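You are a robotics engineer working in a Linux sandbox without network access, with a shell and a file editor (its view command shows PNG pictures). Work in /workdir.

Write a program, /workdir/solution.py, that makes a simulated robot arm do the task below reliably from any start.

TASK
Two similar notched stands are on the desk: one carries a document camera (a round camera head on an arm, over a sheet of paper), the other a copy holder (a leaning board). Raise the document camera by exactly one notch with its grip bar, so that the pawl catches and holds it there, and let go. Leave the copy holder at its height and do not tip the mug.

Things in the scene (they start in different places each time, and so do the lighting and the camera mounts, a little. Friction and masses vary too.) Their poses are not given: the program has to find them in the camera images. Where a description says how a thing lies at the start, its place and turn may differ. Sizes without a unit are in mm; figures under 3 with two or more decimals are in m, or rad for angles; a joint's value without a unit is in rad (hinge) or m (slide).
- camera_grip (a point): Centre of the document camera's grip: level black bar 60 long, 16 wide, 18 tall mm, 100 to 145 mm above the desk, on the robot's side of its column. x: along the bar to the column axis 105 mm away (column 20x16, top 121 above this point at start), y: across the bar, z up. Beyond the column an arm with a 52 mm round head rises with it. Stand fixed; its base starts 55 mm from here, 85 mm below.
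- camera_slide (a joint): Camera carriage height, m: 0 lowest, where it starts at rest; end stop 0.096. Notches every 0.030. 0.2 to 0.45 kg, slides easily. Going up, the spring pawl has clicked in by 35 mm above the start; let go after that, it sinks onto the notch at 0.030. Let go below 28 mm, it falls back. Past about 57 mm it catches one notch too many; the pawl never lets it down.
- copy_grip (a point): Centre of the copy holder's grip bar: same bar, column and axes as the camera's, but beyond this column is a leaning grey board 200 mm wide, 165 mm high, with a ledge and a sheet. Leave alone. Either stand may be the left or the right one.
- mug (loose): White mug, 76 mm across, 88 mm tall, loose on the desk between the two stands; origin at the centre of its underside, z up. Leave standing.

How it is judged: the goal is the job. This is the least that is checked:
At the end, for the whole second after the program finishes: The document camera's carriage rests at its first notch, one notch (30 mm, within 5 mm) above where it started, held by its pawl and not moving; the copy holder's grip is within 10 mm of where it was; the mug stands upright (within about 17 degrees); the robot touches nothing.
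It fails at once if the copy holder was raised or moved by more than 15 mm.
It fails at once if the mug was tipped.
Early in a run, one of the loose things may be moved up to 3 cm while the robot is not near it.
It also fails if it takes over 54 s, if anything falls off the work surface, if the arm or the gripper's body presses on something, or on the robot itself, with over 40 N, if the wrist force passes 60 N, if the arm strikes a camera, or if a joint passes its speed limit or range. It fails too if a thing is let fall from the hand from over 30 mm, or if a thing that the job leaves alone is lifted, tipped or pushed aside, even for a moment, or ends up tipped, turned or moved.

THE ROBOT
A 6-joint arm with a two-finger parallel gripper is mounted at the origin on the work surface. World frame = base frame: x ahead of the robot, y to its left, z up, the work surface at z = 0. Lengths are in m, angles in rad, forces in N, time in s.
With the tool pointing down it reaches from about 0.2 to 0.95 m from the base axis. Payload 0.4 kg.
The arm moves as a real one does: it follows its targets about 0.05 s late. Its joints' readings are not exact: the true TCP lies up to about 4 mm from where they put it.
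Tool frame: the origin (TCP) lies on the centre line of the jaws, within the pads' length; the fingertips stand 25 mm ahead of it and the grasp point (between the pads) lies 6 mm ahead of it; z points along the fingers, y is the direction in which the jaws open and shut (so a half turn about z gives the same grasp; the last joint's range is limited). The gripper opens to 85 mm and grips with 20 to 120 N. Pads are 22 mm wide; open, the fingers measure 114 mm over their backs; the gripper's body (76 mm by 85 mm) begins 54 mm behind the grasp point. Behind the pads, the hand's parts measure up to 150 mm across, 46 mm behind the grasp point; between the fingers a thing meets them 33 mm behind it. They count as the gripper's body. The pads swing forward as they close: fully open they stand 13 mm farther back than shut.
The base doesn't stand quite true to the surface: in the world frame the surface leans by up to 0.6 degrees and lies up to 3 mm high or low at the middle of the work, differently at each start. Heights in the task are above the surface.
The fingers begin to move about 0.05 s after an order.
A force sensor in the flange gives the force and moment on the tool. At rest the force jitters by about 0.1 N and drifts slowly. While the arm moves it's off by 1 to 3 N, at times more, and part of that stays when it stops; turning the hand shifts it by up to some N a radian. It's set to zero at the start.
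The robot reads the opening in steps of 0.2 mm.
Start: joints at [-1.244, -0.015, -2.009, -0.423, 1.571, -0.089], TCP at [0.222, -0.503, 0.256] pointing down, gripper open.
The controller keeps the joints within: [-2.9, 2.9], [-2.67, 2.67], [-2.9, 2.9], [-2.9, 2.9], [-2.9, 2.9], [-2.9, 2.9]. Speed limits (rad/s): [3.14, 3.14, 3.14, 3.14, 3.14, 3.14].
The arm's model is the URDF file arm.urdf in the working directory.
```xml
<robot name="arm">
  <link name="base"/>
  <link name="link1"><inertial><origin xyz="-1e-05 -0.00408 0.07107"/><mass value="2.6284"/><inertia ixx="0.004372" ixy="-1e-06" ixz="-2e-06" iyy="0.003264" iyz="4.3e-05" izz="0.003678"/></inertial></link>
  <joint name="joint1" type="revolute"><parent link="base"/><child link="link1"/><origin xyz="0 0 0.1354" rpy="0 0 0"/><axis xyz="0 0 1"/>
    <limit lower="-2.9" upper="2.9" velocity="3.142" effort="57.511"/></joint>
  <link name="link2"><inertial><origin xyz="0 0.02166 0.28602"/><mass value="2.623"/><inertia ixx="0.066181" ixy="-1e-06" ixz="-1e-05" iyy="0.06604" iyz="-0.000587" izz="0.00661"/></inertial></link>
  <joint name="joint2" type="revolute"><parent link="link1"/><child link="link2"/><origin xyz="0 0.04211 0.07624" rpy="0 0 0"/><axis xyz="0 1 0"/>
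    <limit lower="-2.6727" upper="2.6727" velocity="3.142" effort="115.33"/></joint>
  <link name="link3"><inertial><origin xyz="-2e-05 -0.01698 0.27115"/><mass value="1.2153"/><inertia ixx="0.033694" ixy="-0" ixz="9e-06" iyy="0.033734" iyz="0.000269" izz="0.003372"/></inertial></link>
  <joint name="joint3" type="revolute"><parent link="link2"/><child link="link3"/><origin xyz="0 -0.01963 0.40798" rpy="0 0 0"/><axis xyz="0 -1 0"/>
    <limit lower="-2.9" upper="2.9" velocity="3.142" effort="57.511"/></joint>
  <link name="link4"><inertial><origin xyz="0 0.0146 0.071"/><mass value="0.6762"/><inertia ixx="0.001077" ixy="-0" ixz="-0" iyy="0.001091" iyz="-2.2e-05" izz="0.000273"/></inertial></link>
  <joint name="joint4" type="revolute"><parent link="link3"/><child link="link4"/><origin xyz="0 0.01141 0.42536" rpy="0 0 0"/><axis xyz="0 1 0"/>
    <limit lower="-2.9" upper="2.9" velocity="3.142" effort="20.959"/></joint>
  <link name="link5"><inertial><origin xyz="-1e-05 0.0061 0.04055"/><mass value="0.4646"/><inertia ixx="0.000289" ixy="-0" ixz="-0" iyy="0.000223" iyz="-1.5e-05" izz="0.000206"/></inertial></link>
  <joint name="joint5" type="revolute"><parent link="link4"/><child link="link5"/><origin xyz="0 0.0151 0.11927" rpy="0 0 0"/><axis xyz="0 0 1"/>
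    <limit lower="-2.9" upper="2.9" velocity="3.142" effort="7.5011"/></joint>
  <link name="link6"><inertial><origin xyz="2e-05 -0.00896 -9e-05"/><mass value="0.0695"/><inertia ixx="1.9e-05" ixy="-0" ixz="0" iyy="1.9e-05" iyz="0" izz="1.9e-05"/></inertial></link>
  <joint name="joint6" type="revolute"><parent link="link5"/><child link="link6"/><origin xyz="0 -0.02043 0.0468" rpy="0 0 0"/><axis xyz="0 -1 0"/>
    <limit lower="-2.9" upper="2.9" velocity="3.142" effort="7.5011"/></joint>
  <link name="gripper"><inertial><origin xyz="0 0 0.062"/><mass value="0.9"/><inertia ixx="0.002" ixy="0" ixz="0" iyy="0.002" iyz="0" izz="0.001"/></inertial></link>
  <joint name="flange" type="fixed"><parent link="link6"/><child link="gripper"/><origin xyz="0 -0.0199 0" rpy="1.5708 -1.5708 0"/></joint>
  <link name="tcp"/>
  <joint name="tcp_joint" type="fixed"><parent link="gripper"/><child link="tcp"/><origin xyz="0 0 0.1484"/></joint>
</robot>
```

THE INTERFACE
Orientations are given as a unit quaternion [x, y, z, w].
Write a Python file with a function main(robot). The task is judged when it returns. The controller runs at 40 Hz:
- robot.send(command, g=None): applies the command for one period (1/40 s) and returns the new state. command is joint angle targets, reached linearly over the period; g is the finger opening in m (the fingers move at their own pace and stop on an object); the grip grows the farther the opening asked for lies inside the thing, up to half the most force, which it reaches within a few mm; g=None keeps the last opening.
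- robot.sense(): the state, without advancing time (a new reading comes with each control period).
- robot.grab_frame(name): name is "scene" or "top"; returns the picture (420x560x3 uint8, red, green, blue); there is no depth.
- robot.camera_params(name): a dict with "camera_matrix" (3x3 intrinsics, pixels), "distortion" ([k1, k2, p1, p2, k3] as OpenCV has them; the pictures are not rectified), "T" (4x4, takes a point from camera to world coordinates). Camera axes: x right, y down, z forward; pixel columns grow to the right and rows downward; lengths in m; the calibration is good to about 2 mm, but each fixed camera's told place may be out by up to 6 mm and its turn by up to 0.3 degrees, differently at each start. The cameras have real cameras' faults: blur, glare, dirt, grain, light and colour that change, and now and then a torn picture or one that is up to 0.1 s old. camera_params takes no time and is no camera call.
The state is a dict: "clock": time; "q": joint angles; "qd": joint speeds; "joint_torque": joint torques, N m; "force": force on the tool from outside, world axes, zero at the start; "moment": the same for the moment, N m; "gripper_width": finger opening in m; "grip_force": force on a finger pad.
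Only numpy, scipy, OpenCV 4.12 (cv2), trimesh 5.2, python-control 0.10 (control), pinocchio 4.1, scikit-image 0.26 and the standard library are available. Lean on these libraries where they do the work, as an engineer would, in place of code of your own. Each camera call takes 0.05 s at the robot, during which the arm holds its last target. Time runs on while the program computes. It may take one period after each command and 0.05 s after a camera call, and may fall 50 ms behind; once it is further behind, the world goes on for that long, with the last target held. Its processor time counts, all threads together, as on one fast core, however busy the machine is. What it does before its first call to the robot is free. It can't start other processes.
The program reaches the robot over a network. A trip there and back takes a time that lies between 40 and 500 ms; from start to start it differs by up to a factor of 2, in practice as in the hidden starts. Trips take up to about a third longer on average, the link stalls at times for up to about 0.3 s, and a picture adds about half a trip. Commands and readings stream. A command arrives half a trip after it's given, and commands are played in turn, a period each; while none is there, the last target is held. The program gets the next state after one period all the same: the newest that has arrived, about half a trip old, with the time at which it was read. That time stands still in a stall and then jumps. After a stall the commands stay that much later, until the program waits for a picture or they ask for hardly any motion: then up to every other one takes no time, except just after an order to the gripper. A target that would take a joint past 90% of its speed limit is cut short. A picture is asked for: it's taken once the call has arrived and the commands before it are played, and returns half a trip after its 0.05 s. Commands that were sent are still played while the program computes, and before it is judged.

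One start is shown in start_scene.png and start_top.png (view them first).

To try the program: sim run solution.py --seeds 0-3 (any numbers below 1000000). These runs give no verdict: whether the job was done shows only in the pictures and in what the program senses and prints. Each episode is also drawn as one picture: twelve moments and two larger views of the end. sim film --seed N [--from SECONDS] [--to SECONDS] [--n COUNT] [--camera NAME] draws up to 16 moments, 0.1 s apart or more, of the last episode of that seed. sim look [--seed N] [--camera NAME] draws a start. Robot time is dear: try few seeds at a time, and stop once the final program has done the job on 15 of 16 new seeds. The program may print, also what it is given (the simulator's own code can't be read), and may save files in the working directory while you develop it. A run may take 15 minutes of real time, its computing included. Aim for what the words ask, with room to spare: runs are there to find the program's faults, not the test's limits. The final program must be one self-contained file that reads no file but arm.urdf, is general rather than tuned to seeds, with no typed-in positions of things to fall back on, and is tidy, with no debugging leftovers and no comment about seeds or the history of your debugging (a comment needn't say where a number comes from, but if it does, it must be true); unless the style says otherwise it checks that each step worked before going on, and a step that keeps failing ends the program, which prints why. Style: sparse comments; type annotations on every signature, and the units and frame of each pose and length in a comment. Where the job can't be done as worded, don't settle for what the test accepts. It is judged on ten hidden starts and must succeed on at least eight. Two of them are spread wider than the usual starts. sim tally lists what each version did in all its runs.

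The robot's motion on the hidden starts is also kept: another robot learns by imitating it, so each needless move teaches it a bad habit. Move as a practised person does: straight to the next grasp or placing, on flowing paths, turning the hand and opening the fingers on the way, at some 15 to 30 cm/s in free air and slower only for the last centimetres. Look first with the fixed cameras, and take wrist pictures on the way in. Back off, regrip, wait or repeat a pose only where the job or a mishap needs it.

View /workdir/start_scene.png

View /workdir/start_top.png

```bash
cd /workdir; ls -la; sim --help; cat arm.urdf | head -5; nproc; python3 -V
```

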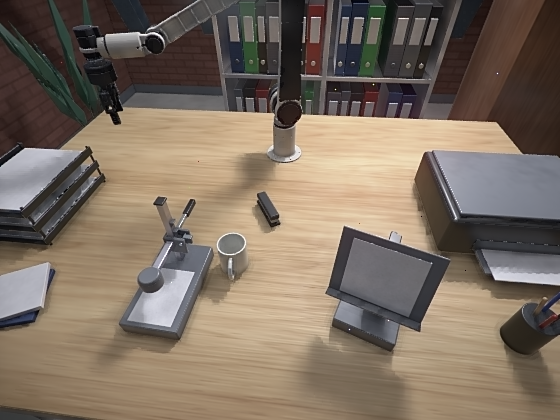

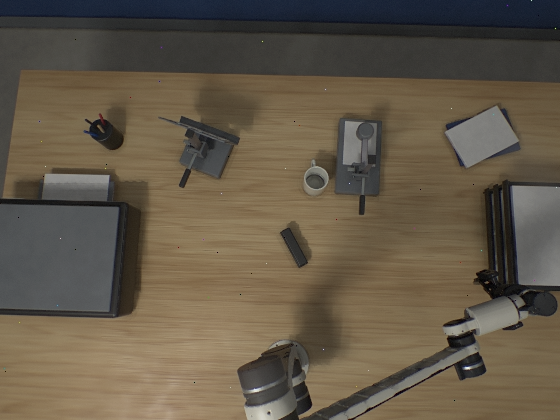

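```text
total 564
drwxr-xr-x  3 agent agent   4096 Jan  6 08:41 .
drwxr-xr-x 23 root  root    4096 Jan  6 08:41 ..
-rw-r--r--  1 agent agent   3029 Jan  1  1970 arm.urdf
drwxr-xr-x  2 agent agent   4096 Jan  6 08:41 pics
-rw-r--r--  1 agent agent 273101 Jan  1  1970 start_scene.png
-rw-r--r--  1 agent agent 283738 Jan  1  1970 start_top.png
usage: sim [-h] {run,look,film,tally} ...

positional arguments:
  {run,look,film,tally}

options:
  -h, --help            show this help message and exit
<robot name="arm">
  <link name="base"/>
  <link name="link1"><inertial><origin xyz="-1e-05 -0.00408 0.07107"/><mass value="2.6284"/><inertia ixx="0.004372" ixy="-1e-06" ixz="-2e-06" iyy="0.003264" iyz="4.3e-05" izz="0.003678"/></inertial></link>
  <joint name="joint1" type="revolute"><parent link="base"/><child link="link1"/><origin xyz="0 0 0.1354" rpy="0 0 0"/><axis xyz="0 0 1"/>
    <limit lower="-2.9" upper="2.9" velocity="3.142" effort="57.511"/></joint>
4
Python 3.13.15
```

```bash
cd /workdir; sim run -h; sim look -h; sim film -h; ls pics; for s in 0 1 2; do sim look --seed $s; done; ls pics; python3 -c "import matplotlib; print(1)"; python3 -c "import mujoco"
```

```text
usage: sim run [-h] [--seeds SEEDS] [--film] program

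positional arguments:
  program

options:
  -h, --help     show this help message and exit
  --seeds SEEDS
  --film
usage: sim look [-h] [--seed SEED] [--camera CAMERA]

options:
  -h, --help       show this help message and exit
  --seed SEED
  --camera CAMERA
usage: sim film [-h] [--seed SEED] [--from START] [--to STOP] [--n N]
                [--camera CAMERA]

options:
  -h, --help       show this help message and exit
  --seed SEED
  --from START
  --to STOP
  --n N
  --camera CAMERA
picture: /workdir/pics/look_1.png
picture: /workdir/pics/look_2.png
picture: /workdir/pics/look_3.png
look_1.png
look_2.png
look_3.png
1
```

View /workdir/pics/look_1.png

```bash
cd /workdir; python3 -c "
import cv2
print(cv2.imread('pics/look_1.png').shape)"; python3 -c "import mujoco; print(mujoco.__version__)"; pip list 2>/dev/null
```

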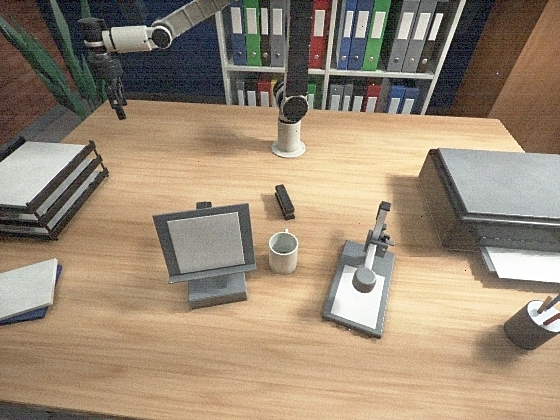

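```text
(420, 560, 3)
3.10.0
```

```bash
cd /workdir; mkdir -p data; cat > capture.py <<'E'
import numpy as np, pickle, glob, time
def main(robot):
    s=robot.sense(); d={'s':s,'top':[],'scene':[]}
    for n in ('top','scene'): d['p_'+n]=robot.camera_params(n)
    for i in range(3):
        for n in ('top','scene'): d[n].append(robot.grab_frame(n))
    k=len(glob.glob('/workdir/data/*.pkl'))
    pickle.dump(d,open(f'/workdir/data/{time.time():.3f}.pkl','wb'))
    print(k,robot.sense()['clock'])
    if k==0: print(s,d['p_top'],d['p_scene'])
E
sim run capture.py --seeds 0-7; ls data pics
```

```text
seed 0: ran (3.34 s)
  peaks (forces smoothed over 0.04 s; joint_speed as a share of its limit): {'wrist_N': 0.02, 'joint_speed': 0.0}
  printed:
    2 1.95
seed 1: ran (2.88 s)
  peaks (forces smoothed over 0.04 s; joint_speed as a share of its limit): {'wrist_N': 0.01, 'joint_speed': 0.0}
  printed:
    1 1.5167
seed 2: ran (2.85 s)
  peaks (forces smoothed over 0.04 s; joint_speed as a share of its limit): {'wrist_N': 0.01, 'joint_speed': 0.0}
  printed:
    0 1.4833
    {'clock': 0.0, 'q': array([-1.24248796, -0.01504399, -2.01220995, -0.41891959,  1.57350248,
           -0.08919205]), 'qd': array([-0.00085622, -0.00160523,  0.0017212 ,  0.00092689,  0.00190142,
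           -0.00189863]), 'joint_torque': array([-4.76783686e-02, -1.67734485e+01,  1.36297453e+01, -2.83968915e+00,
           -7.24797970e-03, -1.53498127e-02]), 'force': array([0., 0., 0.]), 'moment': array([-0.00017281,  0.00163543,  0.00123326]), 'grip_force': 0.0, 'gripper_width': 0.08547} {'camera_matrix': array([[404.2675    ,   0.        , 282.69666667],
           [  0.        , 404.39      , 211.36083333],
           [  0.        ,   0.        ,   1.        ]]), 'distortion': array([ 5.900e-03, -4.444e-02, -1.500e-04, -7.000e-05,  3.001e-02]), 'T': array([[ 2.36373014e-03, -9.81932706e-01,  1.89215680e-01,
             2.28391810e-01],
           [-9.99333522e-01,  4.57310531e-03,  3.62160072e-02,
            -9.67267583e-04],
           [-3.64269852e-02, -1.89175177e-01, -9.81267460e-01,
             1.27287580e+00],
           [ 0.00000000e+00,  0.00000000e+00,  0.00000000e+00,
             1.00000000e+00]])} {'camera_matrix': array([[305.08333333,   0.        , 279.79166667],
           [  0.        , 305.08333333, 209.79166667],
           [  0.        ,   0.        ,   1.        ]]), 'distortion': array([0., 0., 0., 0., 0.]), 'T': array([[-0.13042864,  0.7096612 , -0.69236504,  1.02379877],
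           [ 0.99123177,  0.10824373, -0.07578175,  0.09232777],
           [ 0.02116481, -0.69617834, -0.71755681,  0.70030303],
           [ 0.        ,  0.        ,  0.        ,  1.        ]])}
seed 3: ran (2.99 s)
  peaks (forces smoothed over 0.04 s; joint_speed as a share of its limit): {'wrist_N': 0.06, 'joint_speed': 0.0}
  printed:
    3 1.6083
seed 4: ran (3.18 s)
  peaks (forces smoothed over 0.04 s; joint_speed as a share of its limit): {'wrist_N': 0.01, 'joint_speed': 0.0}
  printed:
    5 1.7833
seed 5: ran (2.91 s)
  peaks (forces smoothed over 0.04 s; joint_speed as a share of its limit): {'wrist_N': 0.03, 'joint_speed': 0.0}
  printed:
    4 1.55
seed 6: ran (3.58 s)
  peaks (forces smoothed over 0.04 s; joint_speed as a share of its limit): {'wrist_N': 0.01, 'joint_speed': 0.0}
  printed:
    6 2.1667
seed 7: ran (3.22 s)
  peaks (forces smoothed over 0.04 s; joint_speed as a share of its limit): {'wrist_N': 0.05, 'joint_speed': 0.0}
  printed:
    7 1.8333
8 run
data:
1799225040.969.pkl
1799225041.048.pkl
1799225041.138.pkl
1799225041.365.pkl
1799225045.016.pkl
1799225045.031.pkl
1799225045.437.pkl
1799225045.883.pkl

pics:
look_1.png
look_2.png
look_3.png
```

```bash
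cd /workdir; cat > v.py <<'E'
import pickle,glob,cv2,numpy as np
fs=sorted(glob.glob('data/*.pkl'))
D=[pickle.load(open(f,'rb')) for f in fs]
for d in D: print(d['p_top']['T'][:3,3].round(3),d['p_scene']['T'][:3,3].round(3))
for nm,(y0,y1,x0,x1) in (('top',(70,270,130,430)),('scene',(160,360,110,460))):
  for h in range(2):
    t=[cv2.resize(np.median(d[nm],0).astype('u1')[y0:y1,x0:x1,::-1],None,fx=2.7,fy=2.7,interpolation=cv2.INTER_CUBIC) for d in D[h*4:h*4+4]]
    cv2.imwrite(f'pics/m_{nm}{h}.png',np.vstack([np.hstack(t[:2]),np.hstack(t[2:])]))
E
python3 v.py
```

View /workdir/pics/m_top0.png

View /workdir/pics/m_scene0.png

View /workdir/pics/m_top1.png

View /workdir/pics/m_scene1.png

```text
[ 2.280e-01 -1.000e-03  1.273e+00] [1.024 0.092 0.7  ]
[0.243 0.037 1.274] [1.042 0.092 0.7  ]
[0.234 0.009 1.294] [1.053 0.067 0.708]
[2.470e-01 1.000e-03 1.302e+00] [1.035 0.095 0.704]
[0.237 0.004 1.303] [1.065 0.086 0.701]
[0.257 0.01  1.301] [1.07  0.089 0.694]
[0.238 0.018 1.275] [1.06  0.098 0.708]
[0.212 0.005 1.281] [1.024 0.072 0.685]
```

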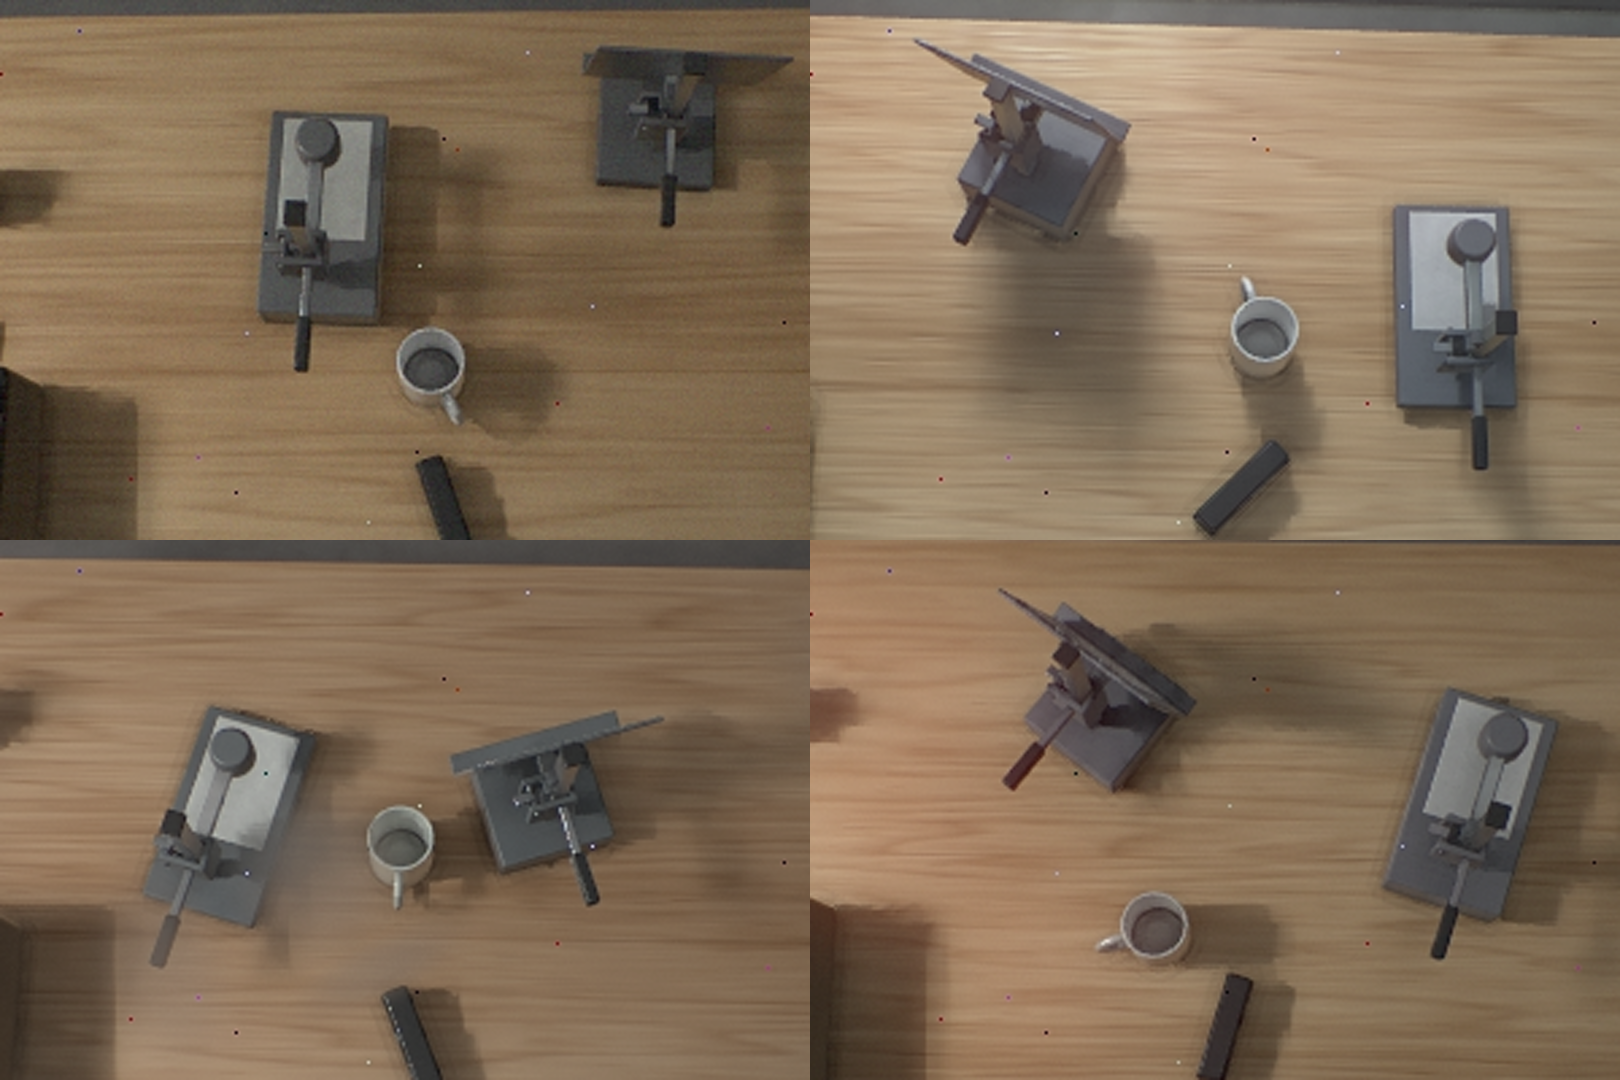

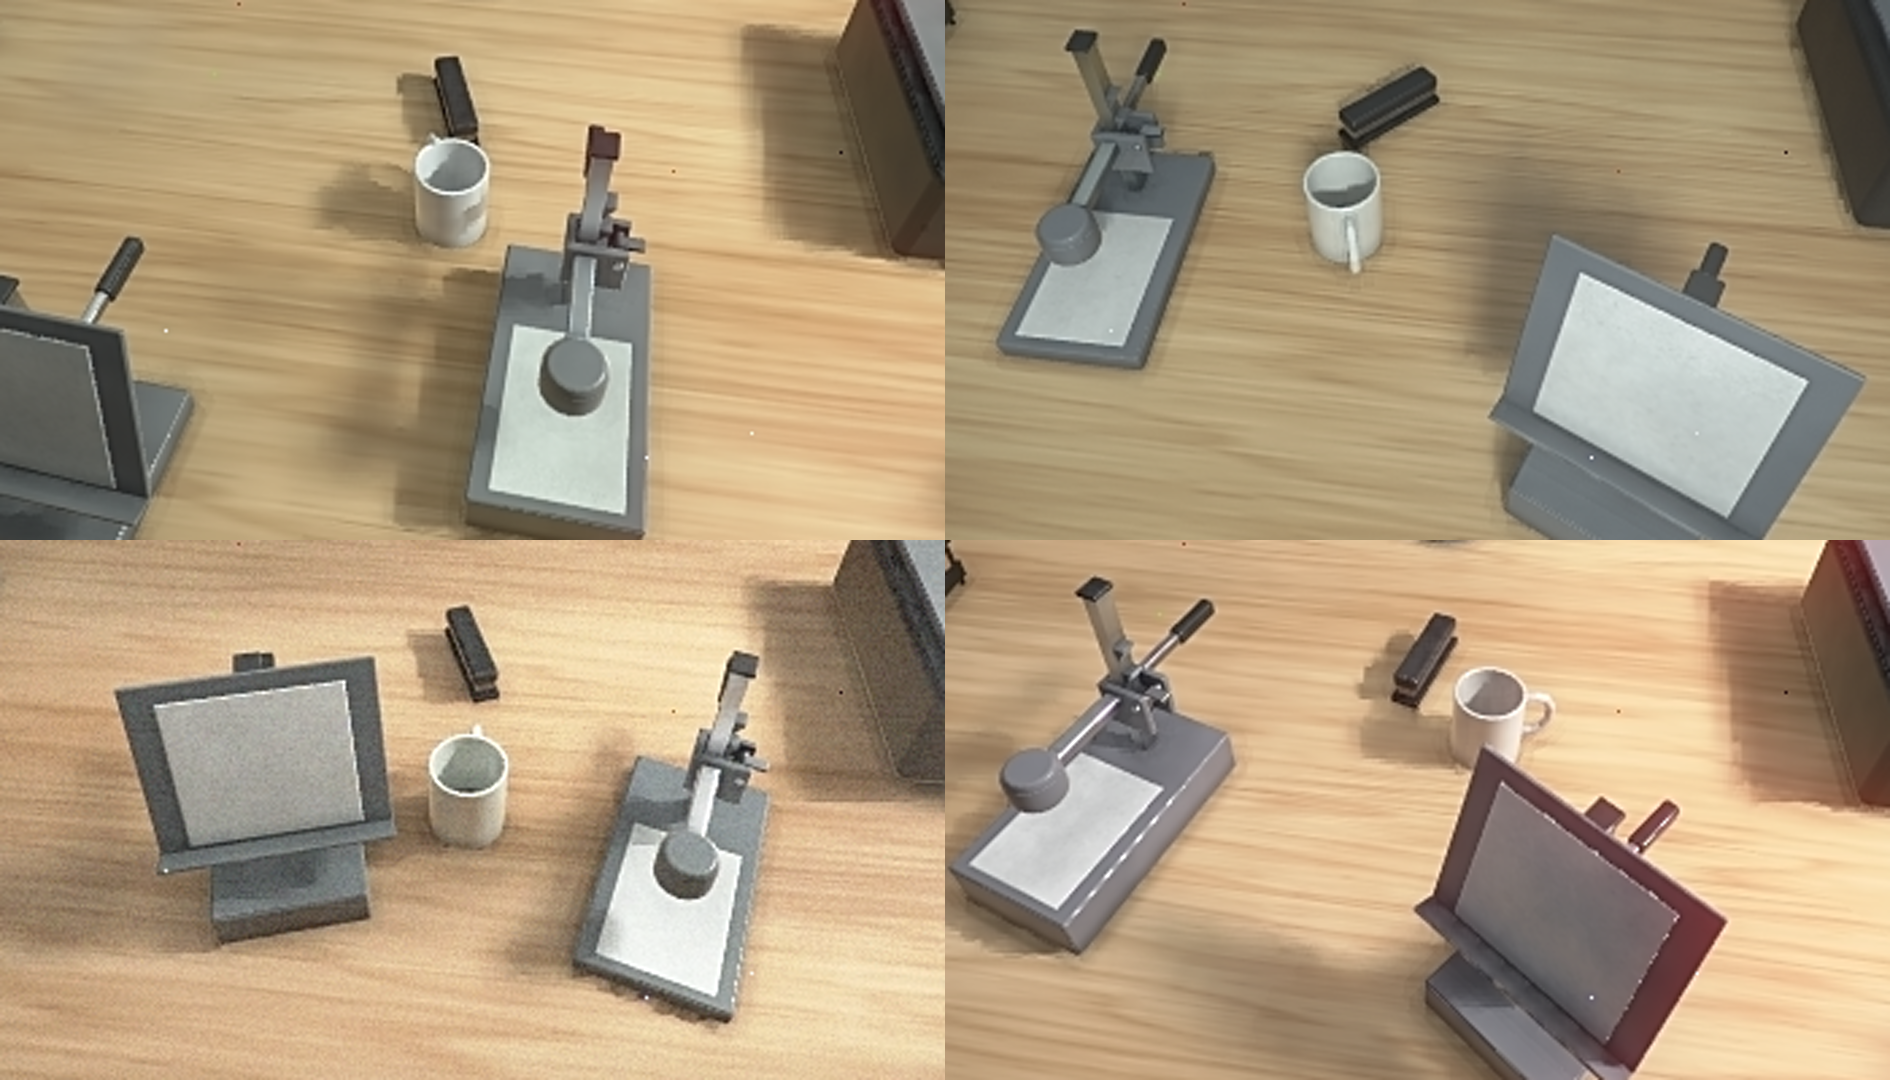

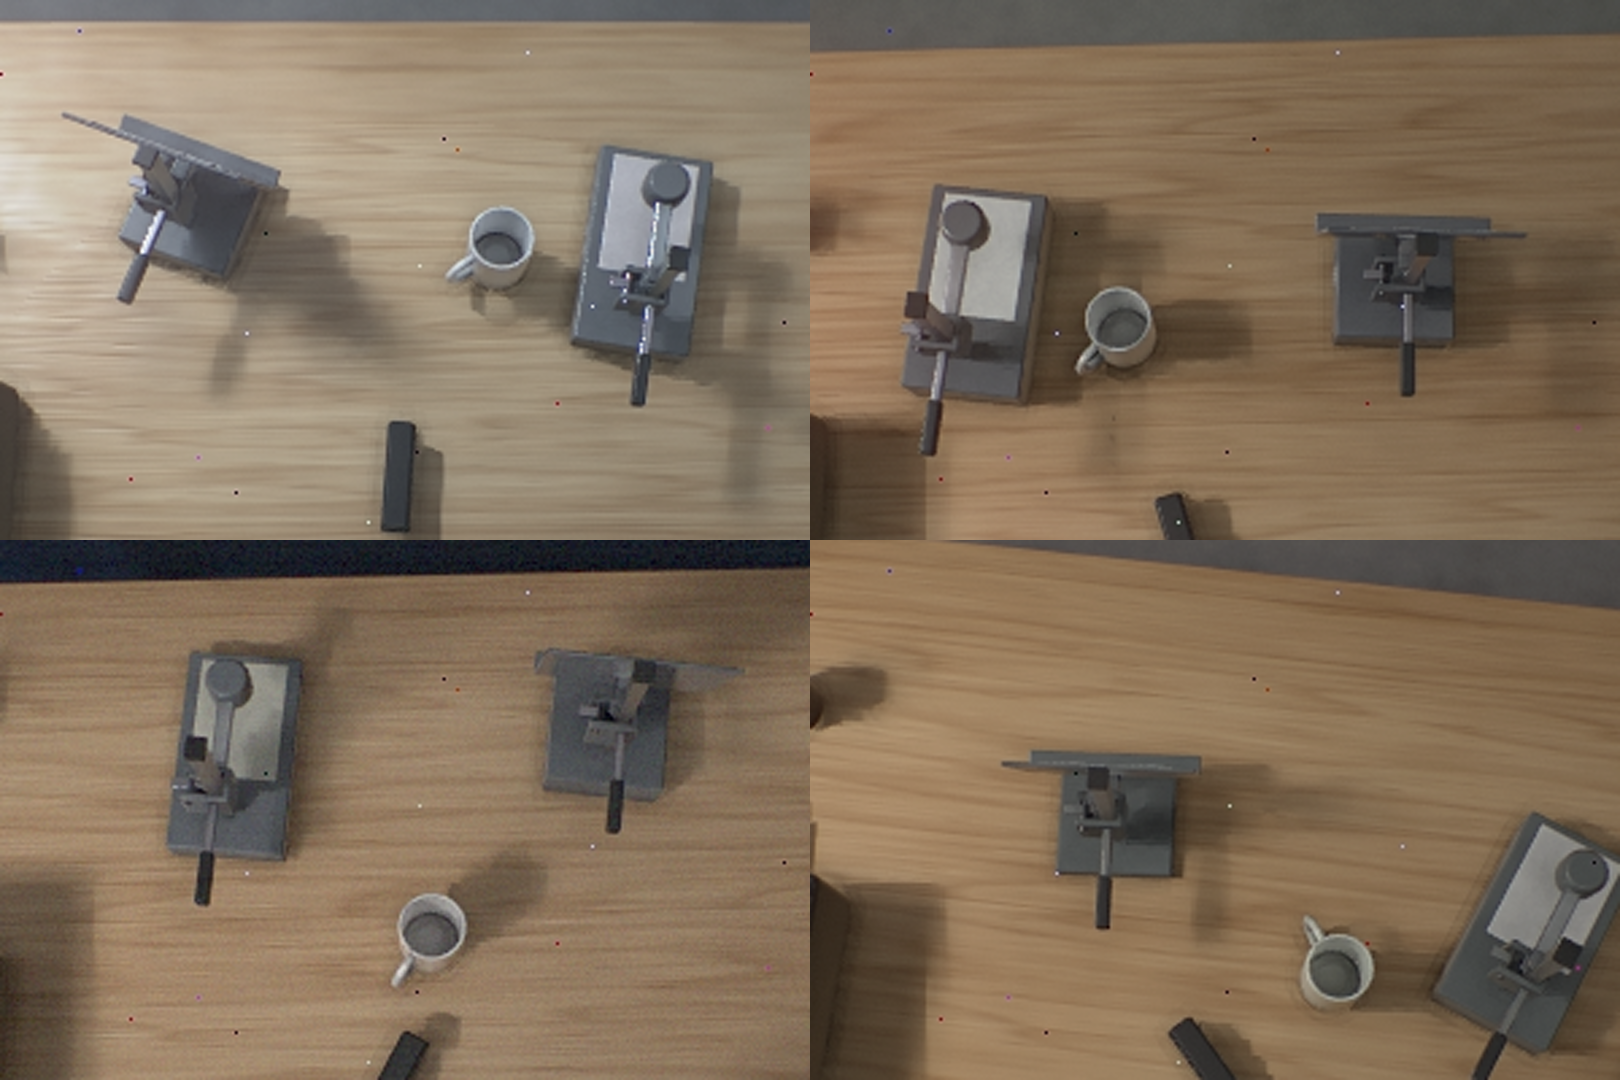

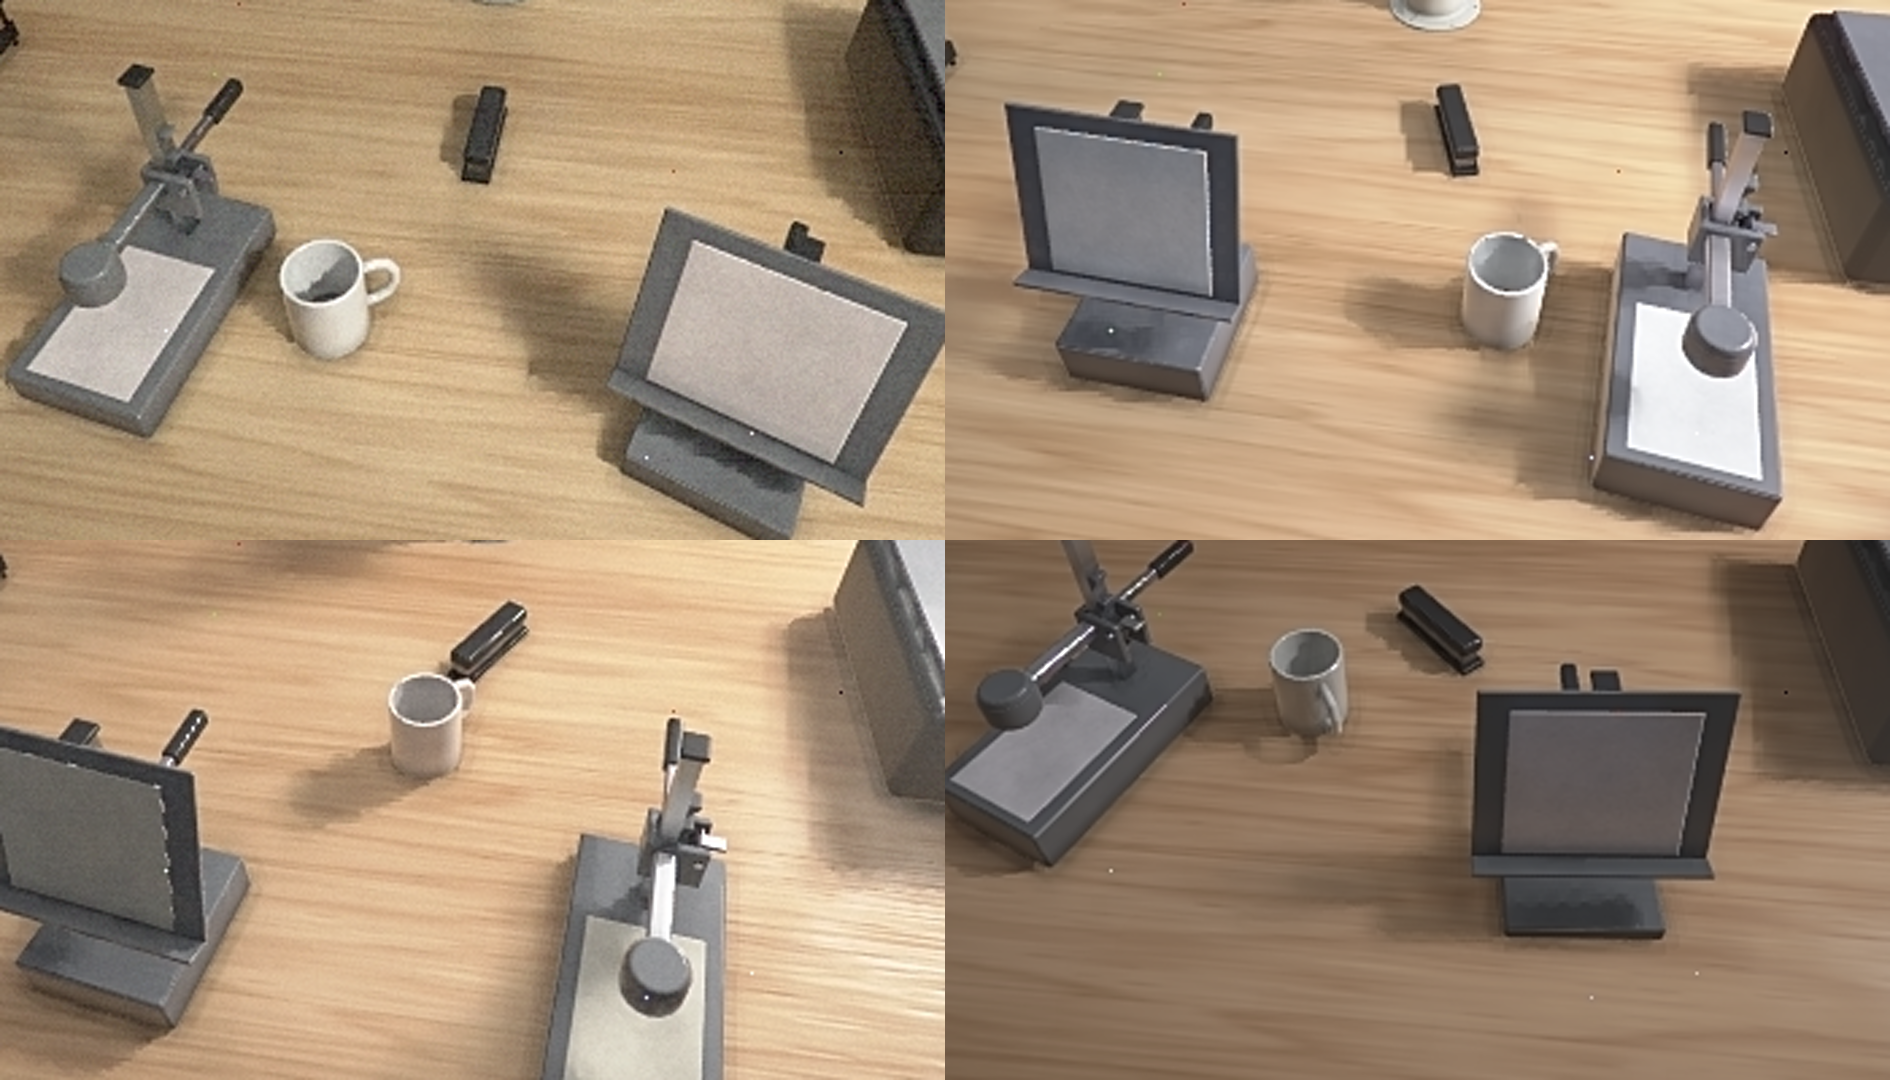

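```bash
cd /workdir; cat > tri.py <<'E'
import pickle,glob,cv2,numpy as np
D=[pickle.load(open(f,'rb')) for f in sorted(glob.glob('data/*.pkl'))]
def ray(p,uv):
    n=cv2.undistortPoints(np.array([[uv]],float),p['camera_matrix'],p['distortion'])[0,0]
    d=p['T'][:3,:3]@[n[0],n[1],1];return p['T'][:3,3],d/np.linalg.norm(d)
def tri(d,a,b):
    a=((a[0]+.5)/2.7-.5+130,(a[1]+.5)/2.7-.5+70);b=((b[0]+.5)/2.7-.5+110,(b[1]+.5)/2.7-.5+160)
    A=0;B=0
    for o,v in (ray(d['p_top'],a),ray(d['p_scene'],b)):
        M=np.eye(3)-np.outer(v,v);A=A+M;B=B+M@o
    return np.linalg.solve(A,B)
P={'bar':((1480,442),(1152,58)),'cap':((1506,322),(1082,40)),'head':((1473,239),(1068,227)),'pfl':((1411,212),(1129,346)),'pfr':((1497,212),(1014,337)),'pnl':((1412,330),(1173,218)),'bfl':((1396,207),(1143,356)),'bfr':((1508,207),(999,346)),'bnl':((1399,406),(1214,156))}
R={k:tri(D[1],(a[0]-810,a[1]),(b[0]-945,b[1])) for k,(a,b) in P.items()}
for k,v in R.items(): print(k,v.round(3),((v-R['bar'])*1000).round())
t=[]
for i,(x,y) in ((3,(110,165)),(1,(120,165)),(5,(325,195))):
    t.append(cv2.resize(np.mean(D[i]['scene'],0).astype('u1')[y:y+165,x:x+115,::-1],None,fx=5.5,fy=5.5,interpolation=cv2.INTER_CUBIC))
cv2.imwrite('pics/z.png',np.hstack(t))
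E
python3 tri.py
```

View /workdir/pics/z.png

```text
bar [ 0.404 -0.274  0.101] [0. 0. 0.]
cap [ 0.511 -0.274  0.217] [107.   0. 115.]
head [ 0.635 -0.273  0.101] [231.   1.  -1.]
pfl [ 0.698 -0.22   0.008] [294.  54. -93.]
pfr [ 0.701 -0.328  0.008] [297. -54. -93.]
pnl [ 0.55  -0.221  0.012] [146.  53. -90.]
bfl [ 0.705 -0.203  0.006] [301.  71. -95.]
bfr [ 0.71  -0.343  0.003] [306. -68. -98.]
bnl [ 0.458 -0.205  0.009] [ 54.  70. -93.]
```

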